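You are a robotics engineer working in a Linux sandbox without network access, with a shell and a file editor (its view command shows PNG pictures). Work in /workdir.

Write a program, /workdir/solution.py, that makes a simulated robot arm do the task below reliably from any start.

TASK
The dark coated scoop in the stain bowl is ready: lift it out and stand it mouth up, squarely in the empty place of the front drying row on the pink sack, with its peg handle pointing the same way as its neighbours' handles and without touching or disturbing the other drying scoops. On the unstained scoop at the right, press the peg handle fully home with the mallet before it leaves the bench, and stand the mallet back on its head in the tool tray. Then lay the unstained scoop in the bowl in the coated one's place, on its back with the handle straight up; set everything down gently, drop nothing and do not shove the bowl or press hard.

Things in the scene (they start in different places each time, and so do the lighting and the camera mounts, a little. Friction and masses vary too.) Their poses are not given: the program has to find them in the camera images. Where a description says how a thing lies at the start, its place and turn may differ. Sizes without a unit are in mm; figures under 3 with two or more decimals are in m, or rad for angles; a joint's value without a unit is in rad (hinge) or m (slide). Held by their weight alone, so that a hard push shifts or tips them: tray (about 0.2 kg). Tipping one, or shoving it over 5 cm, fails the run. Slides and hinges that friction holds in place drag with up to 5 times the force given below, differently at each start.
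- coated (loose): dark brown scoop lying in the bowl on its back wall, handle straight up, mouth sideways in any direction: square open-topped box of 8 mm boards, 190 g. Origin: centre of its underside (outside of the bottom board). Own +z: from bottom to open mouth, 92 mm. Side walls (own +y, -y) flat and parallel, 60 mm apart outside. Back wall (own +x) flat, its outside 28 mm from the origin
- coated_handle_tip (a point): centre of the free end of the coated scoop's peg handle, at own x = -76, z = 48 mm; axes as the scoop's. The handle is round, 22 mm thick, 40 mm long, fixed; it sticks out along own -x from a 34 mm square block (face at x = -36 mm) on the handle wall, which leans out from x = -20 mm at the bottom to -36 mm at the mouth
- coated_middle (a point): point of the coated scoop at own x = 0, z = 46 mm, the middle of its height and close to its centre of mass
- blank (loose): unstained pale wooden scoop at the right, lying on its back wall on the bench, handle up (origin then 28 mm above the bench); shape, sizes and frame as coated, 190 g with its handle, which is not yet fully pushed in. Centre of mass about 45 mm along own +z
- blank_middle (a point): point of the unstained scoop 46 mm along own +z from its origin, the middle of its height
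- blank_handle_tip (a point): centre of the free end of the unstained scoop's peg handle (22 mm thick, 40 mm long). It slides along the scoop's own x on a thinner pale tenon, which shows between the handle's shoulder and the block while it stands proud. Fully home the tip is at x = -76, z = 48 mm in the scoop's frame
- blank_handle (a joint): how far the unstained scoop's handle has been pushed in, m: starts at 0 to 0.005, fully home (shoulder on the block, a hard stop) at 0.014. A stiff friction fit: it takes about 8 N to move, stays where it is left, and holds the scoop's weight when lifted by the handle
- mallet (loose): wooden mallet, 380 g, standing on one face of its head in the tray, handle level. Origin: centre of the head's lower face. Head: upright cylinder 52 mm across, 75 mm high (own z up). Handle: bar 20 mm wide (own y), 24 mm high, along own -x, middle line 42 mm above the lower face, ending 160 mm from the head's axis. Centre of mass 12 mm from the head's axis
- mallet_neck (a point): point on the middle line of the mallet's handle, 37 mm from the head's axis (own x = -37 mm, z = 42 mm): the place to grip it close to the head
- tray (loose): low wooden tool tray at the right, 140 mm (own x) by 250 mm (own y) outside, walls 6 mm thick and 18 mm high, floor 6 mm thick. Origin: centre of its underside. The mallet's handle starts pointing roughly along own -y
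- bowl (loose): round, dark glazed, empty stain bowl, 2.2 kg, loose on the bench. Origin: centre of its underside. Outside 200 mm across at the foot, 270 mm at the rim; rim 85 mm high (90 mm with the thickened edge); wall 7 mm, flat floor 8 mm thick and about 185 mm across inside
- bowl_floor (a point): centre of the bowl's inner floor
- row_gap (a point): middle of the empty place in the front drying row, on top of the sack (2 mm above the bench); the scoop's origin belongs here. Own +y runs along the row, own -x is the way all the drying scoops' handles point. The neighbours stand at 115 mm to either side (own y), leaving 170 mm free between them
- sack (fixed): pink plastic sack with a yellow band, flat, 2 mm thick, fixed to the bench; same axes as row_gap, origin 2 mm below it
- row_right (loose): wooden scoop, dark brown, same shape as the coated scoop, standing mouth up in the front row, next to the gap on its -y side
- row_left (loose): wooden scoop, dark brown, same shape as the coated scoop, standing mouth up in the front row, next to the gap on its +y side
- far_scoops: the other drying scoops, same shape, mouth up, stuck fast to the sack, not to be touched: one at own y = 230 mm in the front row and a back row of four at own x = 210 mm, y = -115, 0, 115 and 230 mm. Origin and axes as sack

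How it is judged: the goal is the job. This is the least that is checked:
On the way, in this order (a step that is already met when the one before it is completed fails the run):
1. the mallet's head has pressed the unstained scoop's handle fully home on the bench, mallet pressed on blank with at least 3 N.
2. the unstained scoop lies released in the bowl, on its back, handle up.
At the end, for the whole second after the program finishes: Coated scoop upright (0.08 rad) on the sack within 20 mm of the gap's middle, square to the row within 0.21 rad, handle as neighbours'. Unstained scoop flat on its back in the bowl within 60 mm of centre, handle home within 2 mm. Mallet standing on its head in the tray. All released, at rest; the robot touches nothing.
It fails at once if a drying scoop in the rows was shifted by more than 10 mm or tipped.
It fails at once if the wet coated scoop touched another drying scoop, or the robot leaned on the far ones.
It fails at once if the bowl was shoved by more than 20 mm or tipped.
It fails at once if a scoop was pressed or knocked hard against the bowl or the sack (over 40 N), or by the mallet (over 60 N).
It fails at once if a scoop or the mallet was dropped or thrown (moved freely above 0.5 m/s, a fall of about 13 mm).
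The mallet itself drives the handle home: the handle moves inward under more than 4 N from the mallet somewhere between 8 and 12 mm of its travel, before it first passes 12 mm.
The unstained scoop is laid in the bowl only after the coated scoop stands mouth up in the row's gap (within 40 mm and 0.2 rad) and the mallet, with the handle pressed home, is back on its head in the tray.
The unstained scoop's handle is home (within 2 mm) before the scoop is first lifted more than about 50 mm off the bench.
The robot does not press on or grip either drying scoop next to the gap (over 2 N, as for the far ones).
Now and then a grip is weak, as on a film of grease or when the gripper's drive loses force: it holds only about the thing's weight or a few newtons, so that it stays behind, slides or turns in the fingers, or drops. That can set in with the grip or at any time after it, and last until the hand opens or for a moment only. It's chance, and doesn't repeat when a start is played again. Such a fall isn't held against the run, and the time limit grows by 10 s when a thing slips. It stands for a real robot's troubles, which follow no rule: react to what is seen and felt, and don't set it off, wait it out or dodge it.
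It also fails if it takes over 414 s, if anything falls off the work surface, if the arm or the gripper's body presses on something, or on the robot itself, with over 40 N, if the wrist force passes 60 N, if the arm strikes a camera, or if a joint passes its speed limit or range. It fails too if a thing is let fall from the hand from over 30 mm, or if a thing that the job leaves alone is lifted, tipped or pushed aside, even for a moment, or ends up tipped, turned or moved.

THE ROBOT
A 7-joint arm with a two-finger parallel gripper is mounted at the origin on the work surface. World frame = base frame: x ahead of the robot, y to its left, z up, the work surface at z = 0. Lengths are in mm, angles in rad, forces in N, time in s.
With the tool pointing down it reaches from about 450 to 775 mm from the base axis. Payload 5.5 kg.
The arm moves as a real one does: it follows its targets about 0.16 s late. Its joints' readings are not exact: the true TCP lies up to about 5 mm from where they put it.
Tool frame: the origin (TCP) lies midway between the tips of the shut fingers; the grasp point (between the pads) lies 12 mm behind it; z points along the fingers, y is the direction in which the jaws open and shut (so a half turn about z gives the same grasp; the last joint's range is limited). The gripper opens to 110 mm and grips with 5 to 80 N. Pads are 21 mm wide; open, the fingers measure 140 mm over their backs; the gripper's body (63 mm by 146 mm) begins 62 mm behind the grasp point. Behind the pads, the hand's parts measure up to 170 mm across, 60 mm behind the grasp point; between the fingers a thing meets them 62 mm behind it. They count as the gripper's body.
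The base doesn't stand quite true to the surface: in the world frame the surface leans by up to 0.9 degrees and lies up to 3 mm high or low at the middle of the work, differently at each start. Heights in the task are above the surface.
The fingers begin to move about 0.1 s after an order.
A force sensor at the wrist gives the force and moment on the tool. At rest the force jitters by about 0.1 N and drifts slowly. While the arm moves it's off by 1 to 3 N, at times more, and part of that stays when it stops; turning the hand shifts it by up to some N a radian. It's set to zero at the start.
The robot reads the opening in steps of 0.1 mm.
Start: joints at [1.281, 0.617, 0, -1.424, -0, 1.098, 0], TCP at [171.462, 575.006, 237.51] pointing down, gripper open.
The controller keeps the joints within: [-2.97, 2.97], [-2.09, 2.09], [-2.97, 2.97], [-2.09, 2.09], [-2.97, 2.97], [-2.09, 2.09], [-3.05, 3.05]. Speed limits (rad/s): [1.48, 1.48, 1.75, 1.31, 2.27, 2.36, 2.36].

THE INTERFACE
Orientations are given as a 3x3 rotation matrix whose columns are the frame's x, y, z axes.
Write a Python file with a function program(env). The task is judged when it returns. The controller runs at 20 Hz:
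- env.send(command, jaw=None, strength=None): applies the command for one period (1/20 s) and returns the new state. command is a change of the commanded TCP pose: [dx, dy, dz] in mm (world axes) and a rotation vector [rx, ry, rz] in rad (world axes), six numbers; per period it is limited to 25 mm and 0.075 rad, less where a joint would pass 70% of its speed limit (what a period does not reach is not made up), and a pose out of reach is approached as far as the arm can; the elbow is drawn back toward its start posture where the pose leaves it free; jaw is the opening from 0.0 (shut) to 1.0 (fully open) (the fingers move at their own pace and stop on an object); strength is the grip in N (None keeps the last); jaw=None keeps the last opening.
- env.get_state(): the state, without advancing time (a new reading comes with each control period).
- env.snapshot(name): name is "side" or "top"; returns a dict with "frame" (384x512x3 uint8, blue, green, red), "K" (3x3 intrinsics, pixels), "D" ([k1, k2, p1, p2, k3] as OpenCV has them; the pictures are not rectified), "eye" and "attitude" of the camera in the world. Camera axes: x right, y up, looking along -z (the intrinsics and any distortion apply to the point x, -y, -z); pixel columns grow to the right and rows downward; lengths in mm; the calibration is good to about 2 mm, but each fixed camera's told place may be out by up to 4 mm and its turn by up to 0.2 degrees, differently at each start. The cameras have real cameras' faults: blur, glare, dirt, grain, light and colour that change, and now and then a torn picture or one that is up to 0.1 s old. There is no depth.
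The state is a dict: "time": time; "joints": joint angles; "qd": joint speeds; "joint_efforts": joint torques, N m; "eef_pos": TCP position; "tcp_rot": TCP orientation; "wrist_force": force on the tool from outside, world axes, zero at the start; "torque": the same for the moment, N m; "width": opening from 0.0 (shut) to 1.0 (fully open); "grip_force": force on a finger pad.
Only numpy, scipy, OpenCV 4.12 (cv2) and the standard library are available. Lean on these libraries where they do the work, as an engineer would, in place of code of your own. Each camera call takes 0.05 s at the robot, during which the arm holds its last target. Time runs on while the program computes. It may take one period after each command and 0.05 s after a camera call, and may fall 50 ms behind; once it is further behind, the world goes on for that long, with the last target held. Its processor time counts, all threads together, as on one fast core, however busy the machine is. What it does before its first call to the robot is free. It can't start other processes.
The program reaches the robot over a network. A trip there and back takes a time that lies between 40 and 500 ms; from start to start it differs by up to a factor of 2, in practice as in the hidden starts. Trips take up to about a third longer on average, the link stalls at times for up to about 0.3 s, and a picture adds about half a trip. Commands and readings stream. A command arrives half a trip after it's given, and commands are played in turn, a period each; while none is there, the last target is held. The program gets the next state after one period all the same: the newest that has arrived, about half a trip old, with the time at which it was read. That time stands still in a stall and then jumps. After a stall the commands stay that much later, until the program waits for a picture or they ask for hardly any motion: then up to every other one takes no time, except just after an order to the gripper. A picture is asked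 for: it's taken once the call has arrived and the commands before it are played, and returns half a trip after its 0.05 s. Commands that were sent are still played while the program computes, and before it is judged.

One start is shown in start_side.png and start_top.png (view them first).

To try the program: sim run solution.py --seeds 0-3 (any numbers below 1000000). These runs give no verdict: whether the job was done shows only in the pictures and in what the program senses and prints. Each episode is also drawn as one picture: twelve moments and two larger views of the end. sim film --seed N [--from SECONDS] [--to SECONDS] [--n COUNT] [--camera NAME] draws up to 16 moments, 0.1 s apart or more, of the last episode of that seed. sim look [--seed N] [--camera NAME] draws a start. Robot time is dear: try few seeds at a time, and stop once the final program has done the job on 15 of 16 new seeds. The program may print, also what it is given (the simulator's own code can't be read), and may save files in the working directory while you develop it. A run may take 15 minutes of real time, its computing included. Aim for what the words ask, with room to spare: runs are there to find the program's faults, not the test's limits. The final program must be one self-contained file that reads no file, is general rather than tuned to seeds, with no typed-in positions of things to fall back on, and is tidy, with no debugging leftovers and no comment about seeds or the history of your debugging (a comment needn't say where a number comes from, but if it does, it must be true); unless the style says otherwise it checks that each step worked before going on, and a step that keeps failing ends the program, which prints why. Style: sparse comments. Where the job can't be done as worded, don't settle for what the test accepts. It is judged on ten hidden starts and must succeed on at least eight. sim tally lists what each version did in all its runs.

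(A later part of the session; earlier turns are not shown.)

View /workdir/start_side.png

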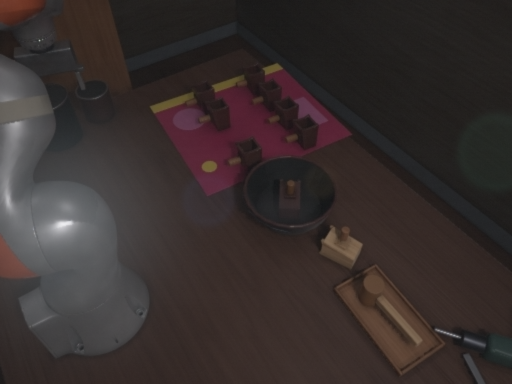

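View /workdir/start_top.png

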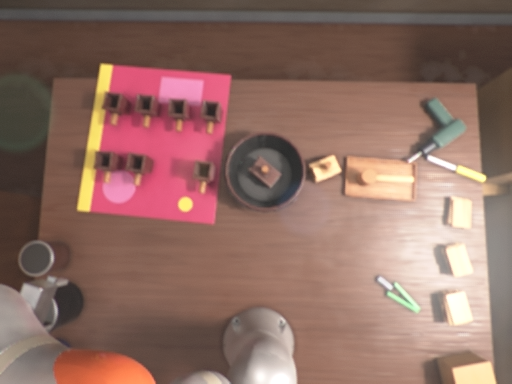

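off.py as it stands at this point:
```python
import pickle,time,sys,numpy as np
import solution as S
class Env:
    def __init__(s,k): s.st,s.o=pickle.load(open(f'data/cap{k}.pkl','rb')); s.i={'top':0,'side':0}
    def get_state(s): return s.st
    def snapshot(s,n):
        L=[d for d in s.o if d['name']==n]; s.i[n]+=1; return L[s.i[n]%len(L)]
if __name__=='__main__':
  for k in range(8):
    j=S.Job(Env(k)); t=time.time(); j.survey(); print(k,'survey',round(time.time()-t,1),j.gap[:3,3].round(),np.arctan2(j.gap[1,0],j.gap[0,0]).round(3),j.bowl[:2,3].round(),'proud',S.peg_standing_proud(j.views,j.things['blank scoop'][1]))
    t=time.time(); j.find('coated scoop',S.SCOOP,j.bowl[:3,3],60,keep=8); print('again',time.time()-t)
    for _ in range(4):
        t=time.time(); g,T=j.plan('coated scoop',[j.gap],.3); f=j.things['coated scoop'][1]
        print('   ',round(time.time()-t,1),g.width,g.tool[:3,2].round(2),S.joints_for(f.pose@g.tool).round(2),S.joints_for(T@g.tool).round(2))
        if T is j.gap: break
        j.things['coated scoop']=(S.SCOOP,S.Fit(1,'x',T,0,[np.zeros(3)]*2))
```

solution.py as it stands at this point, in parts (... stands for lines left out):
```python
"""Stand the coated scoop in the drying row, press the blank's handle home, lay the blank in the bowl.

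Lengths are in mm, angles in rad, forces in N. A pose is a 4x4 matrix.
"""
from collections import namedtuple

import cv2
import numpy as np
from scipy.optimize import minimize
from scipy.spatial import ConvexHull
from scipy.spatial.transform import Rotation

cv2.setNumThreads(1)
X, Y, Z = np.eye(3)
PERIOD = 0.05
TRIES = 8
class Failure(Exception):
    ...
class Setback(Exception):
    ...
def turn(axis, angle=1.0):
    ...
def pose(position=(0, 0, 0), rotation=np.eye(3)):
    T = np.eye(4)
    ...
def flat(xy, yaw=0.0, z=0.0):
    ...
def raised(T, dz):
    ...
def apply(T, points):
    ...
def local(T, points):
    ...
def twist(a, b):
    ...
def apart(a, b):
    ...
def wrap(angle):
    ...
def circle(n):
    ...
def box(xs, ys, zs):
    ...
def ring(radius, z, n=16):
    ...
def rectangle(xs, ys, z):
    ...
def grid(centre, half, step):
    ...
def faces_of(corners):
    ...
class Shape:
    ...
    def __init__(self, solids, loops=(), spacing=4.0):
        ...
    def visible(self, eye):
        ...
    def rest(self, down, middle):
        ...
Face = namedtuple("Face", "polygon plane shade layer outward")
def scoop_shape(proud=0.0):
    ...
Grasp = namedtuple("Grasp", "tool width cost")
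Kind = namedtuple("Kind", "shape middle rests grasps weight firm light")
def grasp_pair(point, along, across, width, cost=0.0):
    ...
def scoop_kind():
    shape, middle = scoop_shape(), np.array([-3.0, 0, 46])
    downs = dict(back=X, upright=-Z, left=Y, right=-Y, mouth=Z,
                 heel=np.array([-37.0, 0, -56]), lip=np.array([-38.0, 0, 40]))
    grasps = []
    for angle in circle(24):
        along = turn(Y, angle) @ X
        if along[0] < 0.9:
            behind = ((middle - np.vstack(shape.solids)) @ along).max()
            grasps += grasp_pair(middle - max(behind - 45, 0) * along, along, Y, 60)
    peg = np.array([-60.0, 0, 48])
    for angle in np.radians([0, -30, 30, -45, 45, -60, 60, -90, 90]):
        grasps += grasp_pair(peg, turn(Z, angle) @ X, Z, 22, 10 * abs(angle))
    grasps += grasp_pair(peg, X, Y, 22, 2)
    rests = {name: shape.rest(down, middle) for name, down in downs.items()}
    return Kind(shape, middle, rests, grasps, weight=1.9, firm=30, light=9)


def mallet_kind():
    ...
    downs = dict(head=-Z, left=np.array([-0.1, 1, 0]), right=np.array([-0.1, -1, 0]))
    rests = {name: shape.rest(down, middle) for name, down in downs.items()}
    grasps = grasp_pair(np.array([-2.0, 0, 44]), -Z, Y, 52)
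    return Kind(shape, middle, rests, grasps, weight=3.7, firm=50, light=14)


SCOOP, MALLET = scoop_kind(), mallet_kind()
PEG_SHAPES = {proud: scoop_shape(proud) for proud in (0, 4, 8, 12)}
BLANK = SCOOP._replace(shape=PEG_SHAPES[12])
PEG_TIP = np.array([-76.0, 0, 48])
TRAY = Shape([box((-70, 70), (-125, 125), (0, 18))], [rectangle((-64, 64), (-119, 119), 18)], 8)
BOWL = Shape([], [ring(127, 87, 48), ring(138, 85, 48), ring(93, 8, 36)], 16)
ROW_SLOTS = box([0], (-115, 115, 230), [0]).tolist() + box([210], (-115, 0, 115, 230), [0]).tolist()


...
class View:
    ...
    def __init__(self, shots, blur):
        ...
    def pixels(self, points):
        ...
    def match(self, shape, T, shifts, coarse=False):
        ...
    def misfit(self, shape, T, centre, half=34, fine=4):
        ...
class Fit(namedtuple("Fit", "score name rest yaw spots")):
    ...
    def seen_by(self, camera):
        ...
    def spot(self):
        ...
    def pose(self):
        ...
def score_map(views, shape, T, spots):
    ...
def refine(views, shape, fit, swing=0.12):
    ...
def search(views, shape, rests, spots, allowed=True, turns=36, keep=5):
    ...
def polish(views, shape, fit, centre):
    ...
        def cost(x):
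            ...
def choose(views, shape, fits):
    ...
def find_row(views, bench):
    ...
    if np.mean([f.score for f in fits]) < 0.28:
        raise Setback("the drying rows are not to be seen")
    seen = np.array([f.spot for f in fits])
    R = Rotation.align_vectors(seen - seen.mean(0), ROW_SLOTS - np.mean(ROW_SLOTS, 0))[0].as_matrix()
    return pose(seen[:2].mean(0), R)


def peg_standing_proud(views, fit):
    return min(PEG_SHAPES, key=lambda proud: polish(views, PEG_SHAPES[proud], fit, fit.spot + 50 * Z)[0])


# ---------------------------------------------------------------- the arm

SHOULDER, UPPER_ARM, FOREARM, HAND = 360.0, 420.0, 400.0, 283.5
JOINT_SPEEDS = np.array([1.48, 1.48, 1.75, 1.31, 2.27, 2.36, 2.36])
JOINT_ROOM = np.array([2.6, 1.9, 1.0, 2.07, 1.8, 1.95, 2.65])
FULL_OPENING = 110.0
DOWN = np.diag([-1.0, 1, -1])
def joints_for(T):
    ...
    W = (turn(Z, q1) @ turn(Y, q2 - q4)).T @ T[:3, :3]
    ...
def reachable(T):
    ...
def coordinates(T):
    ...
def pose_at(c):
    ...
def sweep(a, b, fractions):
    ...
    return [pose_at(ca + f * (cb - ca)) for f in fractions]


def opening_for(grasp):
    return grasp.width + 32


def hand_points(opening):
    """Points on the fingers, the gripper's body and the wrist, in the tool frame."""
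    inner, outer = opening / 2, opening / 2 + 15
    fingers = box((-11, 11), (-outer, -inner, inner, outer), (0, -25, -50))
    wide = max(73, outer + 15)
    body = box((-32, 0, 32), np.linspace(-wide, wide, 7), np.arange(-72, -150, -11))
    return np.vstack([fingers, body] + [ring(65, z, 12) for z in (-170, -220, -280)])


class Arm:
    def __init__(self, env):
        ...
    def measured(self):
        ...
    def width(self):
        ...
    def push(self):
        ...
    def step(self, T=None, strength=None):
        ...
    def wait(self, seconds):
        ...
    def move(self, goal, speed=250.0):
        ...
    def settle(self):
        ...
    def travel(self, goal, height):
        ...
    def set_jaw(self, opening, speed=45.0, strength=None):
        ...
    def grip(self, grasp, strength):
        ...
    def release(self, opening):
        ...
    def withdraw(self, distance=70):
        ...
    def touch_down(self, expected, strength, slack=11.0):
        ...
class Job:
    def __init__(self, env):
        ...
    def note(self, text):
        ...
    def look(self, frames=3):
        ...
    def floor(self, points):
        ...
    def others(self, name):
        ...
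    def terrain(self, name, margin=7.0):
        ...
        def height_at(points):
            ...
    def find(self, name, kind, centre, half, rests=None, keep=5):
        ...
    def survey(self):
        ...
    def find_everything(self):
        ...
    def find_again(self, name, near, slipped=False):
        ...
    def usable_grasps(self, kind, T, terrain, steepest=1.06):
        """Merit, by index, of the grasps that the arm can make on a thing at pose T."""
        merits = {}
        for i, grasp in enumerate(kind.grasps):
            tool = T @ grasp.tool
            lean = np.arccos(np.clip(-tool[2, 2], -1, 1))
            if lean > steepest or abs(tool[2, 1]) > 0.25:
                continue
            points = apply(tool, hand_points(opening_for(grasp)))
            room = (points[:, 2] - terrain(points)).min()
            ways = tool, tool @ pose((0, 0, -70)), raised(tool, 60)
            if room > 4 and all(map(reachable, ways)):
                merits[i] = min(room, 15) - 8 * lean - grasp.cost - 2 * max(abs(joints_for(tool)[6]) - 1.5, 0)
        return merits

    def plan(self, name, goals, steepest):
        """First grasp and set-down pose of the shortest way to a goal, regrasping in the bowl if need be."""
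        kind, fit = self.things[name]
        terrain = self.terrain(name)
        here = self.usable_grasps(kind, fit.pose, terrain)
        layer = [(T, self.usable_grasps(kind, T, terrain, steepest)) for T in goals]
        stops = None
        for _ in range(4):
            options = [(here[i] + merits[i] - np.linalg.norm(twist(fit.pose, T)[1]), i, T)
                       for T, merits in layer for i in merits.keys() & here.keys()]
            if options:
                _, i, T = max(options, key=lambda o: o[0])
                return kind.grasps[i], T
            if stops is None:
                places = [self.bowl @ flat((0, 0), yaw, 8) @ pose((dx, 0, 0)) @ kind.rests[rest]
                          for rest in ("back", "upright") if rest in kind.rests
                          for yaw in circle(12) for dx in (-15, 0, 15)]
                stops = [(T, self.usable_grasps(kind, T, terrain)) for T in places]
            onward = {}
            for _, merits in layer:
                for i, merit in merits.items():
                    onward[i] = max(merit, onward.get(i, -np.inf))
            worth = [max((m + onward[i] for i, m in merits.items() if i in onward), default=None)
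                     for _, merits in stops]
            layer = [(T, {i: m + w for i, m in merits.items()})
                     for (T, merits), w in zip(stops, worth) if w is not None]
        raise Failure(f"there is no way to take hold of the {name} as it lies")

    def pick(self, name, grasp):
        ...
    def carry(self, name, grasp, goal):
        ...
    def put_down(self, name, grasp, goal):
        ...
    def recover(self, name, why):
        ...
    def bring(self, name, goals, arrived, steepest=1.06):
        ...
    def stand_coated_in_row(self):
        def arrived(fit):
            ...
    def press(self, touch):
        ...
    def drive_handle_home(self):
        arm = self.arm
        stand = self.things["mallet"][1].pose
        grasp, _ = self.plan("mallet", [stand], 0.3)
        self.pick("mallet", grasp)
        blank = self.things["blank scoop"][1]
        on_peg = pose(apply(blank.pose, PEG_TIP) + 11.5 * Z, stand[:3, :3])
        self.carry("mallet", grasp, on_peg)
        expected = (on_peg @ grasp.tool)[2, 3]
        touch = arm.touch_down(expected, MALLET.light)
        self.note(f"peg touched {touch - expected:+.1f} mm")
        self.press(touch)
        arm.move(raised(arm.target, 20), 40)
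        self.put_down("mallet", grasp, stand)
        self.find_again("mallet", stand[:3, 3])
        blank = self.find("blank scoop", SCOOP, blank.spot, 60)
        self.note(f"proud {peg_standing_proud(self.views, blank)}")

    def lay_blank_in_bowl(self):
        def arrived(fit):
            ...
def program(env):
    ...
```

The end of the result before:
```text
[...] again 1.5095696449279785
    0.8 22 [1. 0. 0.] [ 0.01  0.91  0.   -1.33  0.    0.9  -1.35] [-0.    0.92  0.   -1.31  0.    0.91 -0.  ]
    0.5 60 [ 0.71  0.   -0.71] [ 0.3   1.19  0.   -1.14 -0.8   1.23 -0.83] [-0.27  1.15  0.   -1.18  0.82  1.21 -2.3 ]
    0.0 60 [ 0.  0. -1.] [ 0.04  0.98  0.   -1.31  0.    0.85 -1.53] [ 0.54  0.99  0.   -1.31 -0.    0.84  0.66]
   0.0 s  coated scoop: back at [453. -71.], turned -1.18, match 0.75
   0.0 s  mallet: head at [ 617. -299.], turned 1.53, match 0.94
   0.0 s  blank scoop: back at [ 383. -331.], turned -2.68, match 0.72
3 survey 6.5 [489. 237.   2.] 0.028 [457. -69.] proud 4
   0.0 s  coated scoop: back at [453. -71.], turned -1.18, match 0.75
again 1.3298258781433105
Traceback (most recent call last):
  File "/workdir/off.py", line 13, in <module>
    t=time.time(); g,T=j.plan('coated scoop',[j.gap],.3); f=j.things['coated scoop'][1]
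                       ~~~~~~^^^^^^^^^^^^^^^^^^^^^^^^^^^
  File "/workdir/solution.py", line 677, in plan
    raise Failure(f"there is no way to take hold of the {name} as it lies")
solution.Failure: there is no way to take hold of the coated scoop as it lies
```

```bash
cd /workdir; wc solution.py; cat > dbg.py <<'E'
from off import *
for k in (1,3):
    j=S.Job(Env(k)); j.survey(); f=j.things['coated scoop'][1]; ter=j.terrain('coated scoop')
    for lab,T in (('here',f.pose),('gap',j.gap)):
      for g in S.SCOOP.grasps[::2]:
        tool=T@g.tool
        if -tool[2,2]<.45 or abs(tool[2,1])>.25: continue
        p=S.apply(tool,S.hand_points(S.opening_for(g))); r=p[:,2]-ter(p); q=S.joints_for(tool)
        print(lab,g.width,g.tool[:3,2].round(2),g.tool[:3,3].round(),r.min().round(),S.hand_points(S.opening_for(g))[r.argmin()],None if q is None else q.round(2))
    b=j.things['blank scoop'][1]
    for pr in (0,4,8,12,16): print(pr,[round(S.polish([v],S.scoop_shape(pr),b._replace(spots=[s]),b.spot+50*S.Z)[0],1) if 0 else round(v.misfit(S.scoop_shape(pr),b.seen_by(i),b.spot+50*S.Z),1) for i,(v,s) in enumerate(zip(j.views,b.spots))])
E
OMP_NUM_THREADS=1 python3 dbg.py
```

```text
  807  4403 36323 solution.py
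   0.0 s  coated scoop: back at [628.   8.], turned -1.75, match 0.61
   0.0 s  mallet: head at [ 618. -234.], turned 1.55, match 0.96
   0.0 s  blank scoop: back at [ 463. -370.], turned 1.39, match 0.78
here 60 [ 0.87  0.   -0.5 ] [-14.   0.  52.] 37.0 [-11. -61.   0.] [-0.22  0.98  0.   -1.43  0.7   0.89  1.03]
here 60 [ 0.71  0.   -0.71] [-6.  0. 49.] -4.0 [-32. -76. -94.] [-0.31  1.09  0.   -1.38  0.94  1.05  0.79]
here 60 [ 0.5   0.   -0.87] [-5.  0. 49.] -35.0 [-32. -76. -83.] [-0.39  1.21  0.   -1.3   1.1   1.26  0.65]
here 60 [0.5  0.   0.87] [ 1.  0. 54.] -31.0 [  32.  -76. -105.] [ 0.35  1.38  0.   -0.91 -0.84  1.57  2.43]
here 60 [0.71 0.   0.71] [-4.  0. 45.] 1.0 [  32.  -76. -105.] [ 0.3   1.22  0.   -1.07 -0.7   1.35  2.39]
here 60 [0.87 0.   0.5 ] [-12.   0.  41.] 35.0 [ 11. -61.   0.] [ 0.23  1.08  0.   -1.21 -0.53  1.14  2.28]
here 22 [1. 0. 0.] [-48.   0.  48.] 76.0 [-11. -42.   0.] [ 0.01  0.88  0.   -1.4  -0.    0.86 -2.95]
here 22 [ 0.87 -0.5   0.  ] [-50.  -6.  48.] 72.0 [ 11. -42.   0.] [-0.02  1.24  0.   -0.76  0.08  1.66 -3.  ]
here 22 [0.87 0.5  0.  ] [-50.   6.  48.] 72.0 [-11. -42.   0.] [ 0.06  0.74  0.   -1.84 -1.2   0.13 -1.73]
here 22 [ 0.71 -0.71  0.  ] [-52.  -8.  48.] 56.0 [  32.   73. -105.] None
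here 22 [0.71 0.71 0.  ] [-52.   8.  48.] 53.0 [ -32.   73. -105.] [ 0.09  0.77  0.   -1.99 -2.66  0.43 -0.24]
here 22 [ 0.5  -0.87  0.  ] [-54. -10.  48.] 25.0 [  32.   73. -105.] None
here 22 [0.5  0.87 0.  ] [-54.  10.  48.] 24.0 [-32.  73. -94.] [ 0.12  0.89  0.   -2.07 -2.79  0.87 -0.07]
here 22 [1. 0. 0.] [-48.   0.  48.] 76.0 [-11. -42.   0.] [ 0.01  0.88  0.   -1.4  -0.    0.86  1.76]
gap 60 [ 0.87  0.   -0.5 ] [-14.   0.  52.] 45.0 [ 11. -61.   0.] [ 0.82  1.01  0.   -1.88 -2.33  0.86  2.93]
gap 60 [ 0.71  0.   -0.71] [-6.  0. 49.] 43.0 [ 11. -61.   0.] [ 0.75  0.92  0.   -1.8  -2.09  0.49  2.61]
gap 60 [ 0.5   0.   -0.87] [-5.  0. 49.] 46.0 [ 11. -61.   0.] [ 0.69  0.88  0.   -1.67 -1.1   0.3   1.58]
gap 60 [ 0.26  0.   -0.97] [-3.  0. 47.] 46.0 [ 11. -61.   0.] [ 0.63  0.92  0.   -1.47 -0.24  0.54  0.69]
gap 60 [ 0.  0. -1.] [-3.  0. 40.] 42.0 [-11. -61.   0.] [ 0.58  1.03  0.   -1.21 -0.    0.9   0.44]
gap 60 [-0.26  0.   -0.97] [-3.  0. 46.] 45.0 [-11. -61.   0.] [ 0.53  1.19  0.   -0.88  0.1   1.31  0.36]
gap 60 [-0.5   0.   -0.87] [-2.  0. 48.] 45.0 [-11. -61.   0.] None
gap 60 [-0.71  0.   -0.71] [-2.  0. 47.] 41.0 [-11. -61.   0.] None
gap 60 [-0.87  0.   -0.5 ] [-7.  0. 44.] -19.0 [-6.50000000e+01  7.96020419e-15 -1.70000000e+02] None
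0 [36.7, 101.7]
4 [36.7, 98.0]
8 [36.8, 95.6]
12 [36.9, 97.8]
16 [37.1, 103.9]
   0.0 s  coated scoop: back at [453. -71.], turned -1.18, match 0.75
   0.0 s  mallet: head at [ 617. -299.], turned 1.53, match 0.94
   0.0 s  blank scoop: back at [ 383. -331.], turned -2.68, match 0.72
here 60 [ 0.87  0.   -0.5 ] [-14.   0.  52.] 37.0 [-11. -61.   0.] [-0.39  0.89  0.   -1.66  0.43  1.03  0.49]
here 60 [ 0.71  0.   -0.71] [-6.  0. 49.] -4.0 [-32. -76. -94.] [-0.45  1.04  0.   -1.49  0.51  1.29  0.4 ]
here 60 [ 0.5   0.   -0.87] [-5.  0. 49.] -35.0 [-32. -76. -83.] [-0.5   1.21  0.   -1.31  0.57  1.56  0.37]
here 60 [0.5  0.   0.87] [ 1.  0. 54.] -34.0 [ 32. -76. -94.] [ 0.39  1.03  0.   -2.03 -1.53  1.05  3.05]
here 60 [0.71 0.   0.71] [-4.  0. 45.] -5.0 [ 32. -76. -94.] [ 0.3   0.86  0.   -2.09 -1.48  0.78  2.88]
here 60 [0.87 0.   0.5 ] [-12.   0.  41.] 35.0 [ 11. -61.   0.] [ 0.16  0.73  0.   -2.1  -1.26  0.54  2.51]
here 22 [1. 0. 0.] [-48.   0.  48.] 76.0 [-11. -42.   0.] [-0.16  0.61  0.   -1.95 -0.    0.58  2.59]
here 22 [ 0.87 -0.5   0.  ] [-50.  -6.  48.] 72.0 [ 11. -42.   0.] [-0.04  0.86  0.   -1.57 -0.22  1.2   2.85]
here 22 [0.87 0.5  0.  ] [-50.   6.  48.] 72.0 [-11. -42.   0.] [-0.36  0.58  0.   -2.25  1.8   0.36  0.64]
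here 22 [ 0.71 -0.71  0.  ] [-52.  -8.  48.] 61.0 [  32.   73. -116.] [ 0.    1.02  0.   -1.37 -0.27  1.5   2.88]
here 22 [0.71 0.71 0.  ] [-52.   8.  48.] 50.0 [ -32.   73. -105.] [-0.49  0.69  0.   -2.34  2.16  0.71  0.14]
here 22 [ 0.5  -0.87  0.  ] [-54. -10.  48.] 25.0 [  32.   73. -105.] [ 0.03  1.19  0.   -1.17 -0.32  1.79  2.88]
here 22 [0.5  0.87 0.  ] [-54.  10.  48.] 23.0 [-32.  73. -94.] [-0.6   0.87  0.   -2.36  2.18  1.09 -0.08]
here 22 [1. 0. 0.] [-48.   0.  48.] 76.0 [-11. -42.   0.] [-0.16  0.61  0.   -1.95 -0.    0.58  1.02]
gap 60 [ 0.87  0.   -0.5 ] [-14.   0.  52.] 45.0 [ 11. -61.   0.] [ 0.79  0.98  0.   -2.22 -2.41  1.09 -3.1 ]
gap 60 [ 0.71  0.   -0.71] [-6.  0. 49.] 43.0 [ 11. -61.   0.] [ 0.68  0.82  0.   -2.18 -2.38  0.67  3.  ]
gap 60 [ 0.5   0.   -0.87] [-5.  0. 49.] 46.0 [ 11. -61.   0.] [ 0.6   0.73  0.   -2.07 -1.94  0.29  2.47]
gap 60 [ 0.26  0.   -0.97] [-3.  0. 47.] 46.0 [ 11. -61.   0.] [ 0.52  0.73  0.   -1.9  -0.43  0.3   0.88]
gap 60 [ 0.  0. -1.] [-3.  0. 40.] 42.0 [-11. -61.   0.] [ 0.45  0.81  0.   -1.7  -0.    0.63  0.43]
gap 60 [-0.26  0.   -0.97] [-3.  0. 46.] 45.0 [-11. -61.   0.] [ 0.4   0.92  0.   -1.47  0.11  1.    0.3 ]
gap 60 [-0.5   0.   -0.87] [-2.  0. 48.] 45.0 [-11. -61.   0.] [ 0.37  1.08  0.   -1.2   0.17  1.36  0.26]
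gap 60 [-0.71  0.   -0.71] [-2.  0. 47.] 41.0 [-11. -61.   0.] [ 0.34  1.28  0.   -0.91  0.22  1.71  0.25]
gap 60 [-0.87  0.   -0.5 ] [-7.  0. 44.] -19.0 [-6.50000000e+01  7.96020419e-15 -1.70000000e+02] [ 0.32  1.51  0.   -0.58  0.29  2.06  0.29]
0 [53.2, 131.9]
4 [53.0, 130.7]
8 [53.0, 131.1]
12 [53.0, 134.7]
16 [53.2, 141.5]
```

```bash
cd /workdir; python3 - <<'E'
s=open('solution.py').read()
def rep(a,b):
    global s
    assert s.count(a)==1,(s.count(a),a); s=s.replace(a,b)
rep("for angle in circle(24):\n        along","for angle in circle(48):\n        along")
rep("if along[0] < 0.9:","if along[0] < 0.88:")
rep("from collections import namedtuple\n","from collections import namedtuple\nfrom functools import lru_cache\n")
rep("def hand_points","@lru_cache\ndef hand_points")
rep("""                          for rest in ("back", "upright") if rest in kind.rests
                          for yaw in circle(12) for dx in (-15, 0, 15)]""","""                          for rest, dx in (("back", -15), ("back", 15), ("upright", 30)) if rest in kind.rests
                          for yaw in circle(16)]""")
rep("""            if room > 4 and all(map(reachable, ways)):
                merits[i] = min(room, 15) - 8 * lean""","""            if room > 6 and all(map(reachable, ways)):
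                merits[i] = min(room, 20) - 8 * lean""")
rep('''PEG_SHAPES = {proud: scoop_shape(proud) for proud in (0, 4, 8, 12)}
BLANK = SCOOP._replace(shape=PEG_SHAPES[12])''','''PROUD = 11.5
BLANK = SCOOP._replace(shape=scoop_shape(PROUD))''')
a=s.index("def peg_standing_proud");b=s.index("# ---------------------------------------------------------------- the arm")
s=s[:a]+s[b:]
rep('''        self.note(f"proud {peg_standing_proud(self.views, blank)}")\n''','')
open('solution.py','w').write(s)
s=open('off.py').read()
s=s.replace(",'proud',S.peg_standing_proud(j.views,j.things['blank scoop'][1])","")
s=s.replace("        print('   ',","        ter=j.terrain('coated scoop'); room=[(lambda p:(p[:,2]-ter(p)).min().round())(S.apply(A@g.tool,S.hand_points(S.opening_for(g)))) for A in (f.pose,T)]\n        print('   ',np.array(room),")
open('off.py','w').write(s)
E
OMP_NUM_THREADS=1 python3 off.py
```

```text
   0.0 s  coated scoop: back at [563.   7.], turned -1.92, match 0.65
   0.0 s  mallet: head at [ 552. -368.], turned 1.38, match 0.93
   0.0 s  blank scoop: back at [ 540. -192.], turned -0.44, match 0.75
0 survey 7.6 [581. 330.   2.] -0.15 [563.  10.]
   0.0 s  coated scoop: back at [563.   7.], turned -1.92, match 0.65
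again 1.8488388061523438
    [12. 21.] 0.4 60 [ 0.79  0.   -0.61] [-0.31  0.91  0.   -1.72  1.02  0.79 -2.38] [ 0.36  1.08  0.   -1.44 -0.91  1.23 -0.61]
    [40. 42.] 0.1 60 [ 0.  0. -1.] [-0.04  0.84  0.   -1.62 -0.    0.68  1.54] [ 0.52  1.02  0.   -1.24 -0.    0.88  0.67]
   0.0 s  coated scoop: back at [628.   8.], turned -1.75, match 0.61
   0.0 s  mallet: head at [ 618. -234.], turned 1.55, match 0.96
   0.0 s  blank scoop: back at [ 464. -370.], turned 1.39, match 0.67
1 survey 6.7 [568. 367.   2.] 0.131 [630.  10.]
   0.0 s  coated scoop: back at [628.   8.], turned -1.75, match 0.61
again 1.7181622982025146
    [16. 21.] 0.4 60 [ 0.79  0.   -0.61] [-0.27  1.03  0.   -1.41  0.83  0.96 -2.24] [ 0.34  1.06  0.   -1.5  -1.21  1.01 -0.71]
    [40. 42.] 0.1 60 [ 0.  0. -1.] [-0.03  0.96  0.   -1.34 -0.    0.84  1.15] [ 0.58  1.03  0.   -1.21 -0.    0.9   0.44]
   0.0 s  coated scoop: back at [647.   6.], turned 2.93, match 0.60
   0.0 s  mallet: head at [ 662. -252.], turned 0.82, match 0.85
   0.0 s  blank scoop: back at [ 485. -180.], turned 0.17, match 0.70
2 survey 7.5 [559. 333.   2.] -0.122 [650.  10.]
   0.0 s  coated scoop: back at [647.   6.], turned 2.93, match 0.60
again 1.4334321022033691
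    [76. 76.] 0.4 22 [1. 0. 0.] [ 0.01  0.91  0.   -1.33  0.    0.9  -1.35] [ 0.    0.94  0.   -1.27  0.    0.93 -0.78]
    [31. 21.] 0.4 60 [ 0.79  0.   -0.61] [ 0.23  0.93  0.   -1.65 -1.29  0.57  2.15] [-0.29  1.2   0.   -1.14  0.91  1.3   0.79]
    [40. 42.] 0.1 60 [ 0.  0. -1.] [ 0.06  0.98  0.   -1.3   0.    0.86 -1.51] [ 0.54  0.99  0.   -1.31 -0.    0.84  0.66]
   0.0 s  coated scoop: back at [453. -71.], turned -1.18, match 0.75
   0.0 s  mallet: head at [ 617. -299.], turned 1.53, match 0.94
   0.0 s  blank scoop: back at [ 383. -331.], turned -2.68, match 0.73
3 survey 6.9 [489. 237.   2.] 0.028 [457. -69.]
   0.0 s  coated scoop: back at [453. -71.], turned -1.18, match 0.75
again 1.129216194152832
    [76. 76.] 0.4 22 [1. 0. 0.] [-0.16  0.61  0.   -1.95 -0.    0.58 -0.55] [-0.12  0.61  0.   -1.95 -0.    0.58 -0.12]
    [31. 21.] 0.4 60 [ 0.79  0.   -0.61] [-0.47  0.89  0.   -1.77  0.72  0.96 -2.61] [ 0.28  0.94  0.   -1.85 -1.07  1.05 -0.39]
    [40. 42.] 0.1 60 [ 0.  0. -1.] [-0.21  0.7   0.   -1.93 -0.    0.51  1.36] [ 0.45  0.81  0.   -1.7  -0.    0.63  0.43]
   0.0 s  coated scoop: back at [430.  16.], turned -2.43, match 0.65
   0.0 s  mallet: head at [ 660. -181.], turned 1.71, match 0.93
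   0.0 s  blank scoop: back at [ 475. -224.], turned -1.61, match 0.64
4 survey 6.5 [598. 340.   2.] -0.127 [430.  16.]
   0.0 s  coated scoop: back at [430.  16.], turned -2.43, match 0.65
again 1.489750862121582
Traceback (most recent call last):
  File "/workdir/off.py", line 13, in <module>
    t=time.time(); g,T=j.plan('coated scoop',[j.gap],.3); f=j.things['coated scoop'][1]
                       ~~~~~~^^^^^^^^^^^^^^^^^^^^^^^^^^^
  File "/workdir/solution.py", line 675, in plan
    raise Failure(f"there is no way to take hold of the {name} as it lies")
solution.Failure: there is no way to take hold of the coated scoop as it lies
```

```bash
cd /workdir; cat > dbg.py <<'E'
from off import *
j=S.Job(Env(4)); j.survey(); f=j.things['coated scoop'][1]; ter=j.terrain('coated scoop');K=S.SCOOP
print('here',list(j.usable_grasps(K,f.pose,ter)),'gap',list(j.usable_grasps(K,j.gap,ter,.3)))
for rest,dx in (("back", -15), ("upright", 30)):
  for yaw in S.circle(16):
    T=j.bowl @ S.flat((0, 0), yaw, 8) @ S.pose((dx, 0, 0)) @ K.rests[rest]
    print(rest,round(yaw,2),list(j.usable_grasps(K,T,ter)))
for i in range(0,24,2): print(i,K.grasps[i].tool[:3,2].round(2))
E
OMP_NUM_THREADS=1 python3 dbg.py
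```

```text
   0.0 s  coated scoop: back at [430.  16.], turned -2.43, match 0.65
   0.0 s  mallet: head at [ 660. -181.], turned 1.71, match 0.93
   0.0 s  blank scoop: back at [ 475. -224.], turned -1.61, match 0.64
here [79, 81, 82, 83, 85, 89, 93, 100, 101] gap [12, 13, 14, 15, 16, 17, 18, 19, 20, 21]
back 0.0 [0, 2, 4, 84, 85, 86, 87, 89, 90, 93, 94]
back 0.39 [0, 2, 4, 86, 87, 90, 94]
back 0.79 [0, 2, 4, 82, 83, 86, 90, 94, 100, 101]
back 1.18 [0, 1, 2, 4, 82, 86, 90, 94, 100, 101]
back 1.57 [0, 1, 2, 4, 80, 81, 82, 86, 90, 100, 101]
back 1.96 [80, 81, 82, 86, 90, 100, 101]
back 2.36 [81, 82, 83, 86, 90, 94, 100, 101]
back 2.75 [81, 82, 83, 86, 87, 90, 94, 101]
back 3.14 [81, 82, 83, 84, 85, 86, 87, 89, 90, 93, 94, 101]
back 3.53 [81, 82, 83, 84, 85, 89, 93, 94, 101]
back 3.93 [81, 82, 83, 85, 89, 93, 100, 101]
back 4.32 [81, 83, 85, 89, 93, 100, 101]
back 4.71 [0, 1, 2, 4, 80, 81, 83, 85, 89, 100, 101]
back 5.11 [0, 1, 2, 4, 83, 85, 89, 100, 101]
back 5.5 [0, 2, 4, 82, 83, 85, 89, 93, 100, 101]
back 5.89 [0, 2, 4, 84, 85, 89, 93]
upright 0.0 [16, 18, 20, 22, 24]
upright 0.39 [16, 18, 20, 22, 24]
upright 0.79 [14, 15, 16, 17, 18, 19, 20, 22, 24]
upright 1.18 [14, 15, 16, 17, 18, 19, 20, 21, 22, 23, 24, 25]
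upright 1.57 [3, 5, 6, 7, 8, 9, 10, 11, 12, 13, 14, 15, 16, 17, 18, 19, 20, 21, 22, 23, 24, 25]
upright 1.96 [3, 5, 7, 8, 9, 10, 11, 12, 13, 14, 15, 16, 17]
upright 2.36 [3, 5, 7, 9, 11, 12, 13, 14, 15]
upright 2.75 [3, 5, 7, 9, 11, 13, 15]
upright 3.14 [3, 5, 7, 9, 11, 13, 15]
upright 3.53 [3, 5, 7, 9, 11, 13, 15]
upright 3.93 [3, 5, 7, 9, 11, 13, 14, 15]
upright 4.32 [3, 5, 7, 8, 9, 10, 11, 12, 13, 14, 15, 16, 17]
upright 4.71 [3, 5, 6, 7, 8, 9, 10, 11, 12, 13, 14, 15, 16, 17, 18, 19, 20, 21, 22, 23, 24, 25]
upright 5.11 [14, 15, 16, 17, 18, 19, 20, 21, 22, 23, 24, 25]
upright 5.5 [14, 15, 16, 17, 18, 19, 20, 21, 22, 24]
upright 5.89 [16, 18, 20, 22, 24]
0 [ 0.87  0.   -0.5 ]
2 [ 0.79  0.   -0.61]
4 [ 0.71  0.   -0.71]
6 [ 0.61  0.   -0.79]
8 [ 0.5   0.   -0.87]
10 [ 0.38  0.   -0.92]
12 [ 0.26  0.   -0.97]
14 [ 0.13  0.   -0.99]
16 [ 0.  0. -1.]
18 [-0.13  0.   -0.99]
20 [-0.26  0.   -0.97]
22 [-0.38  0.   -0.92]
```

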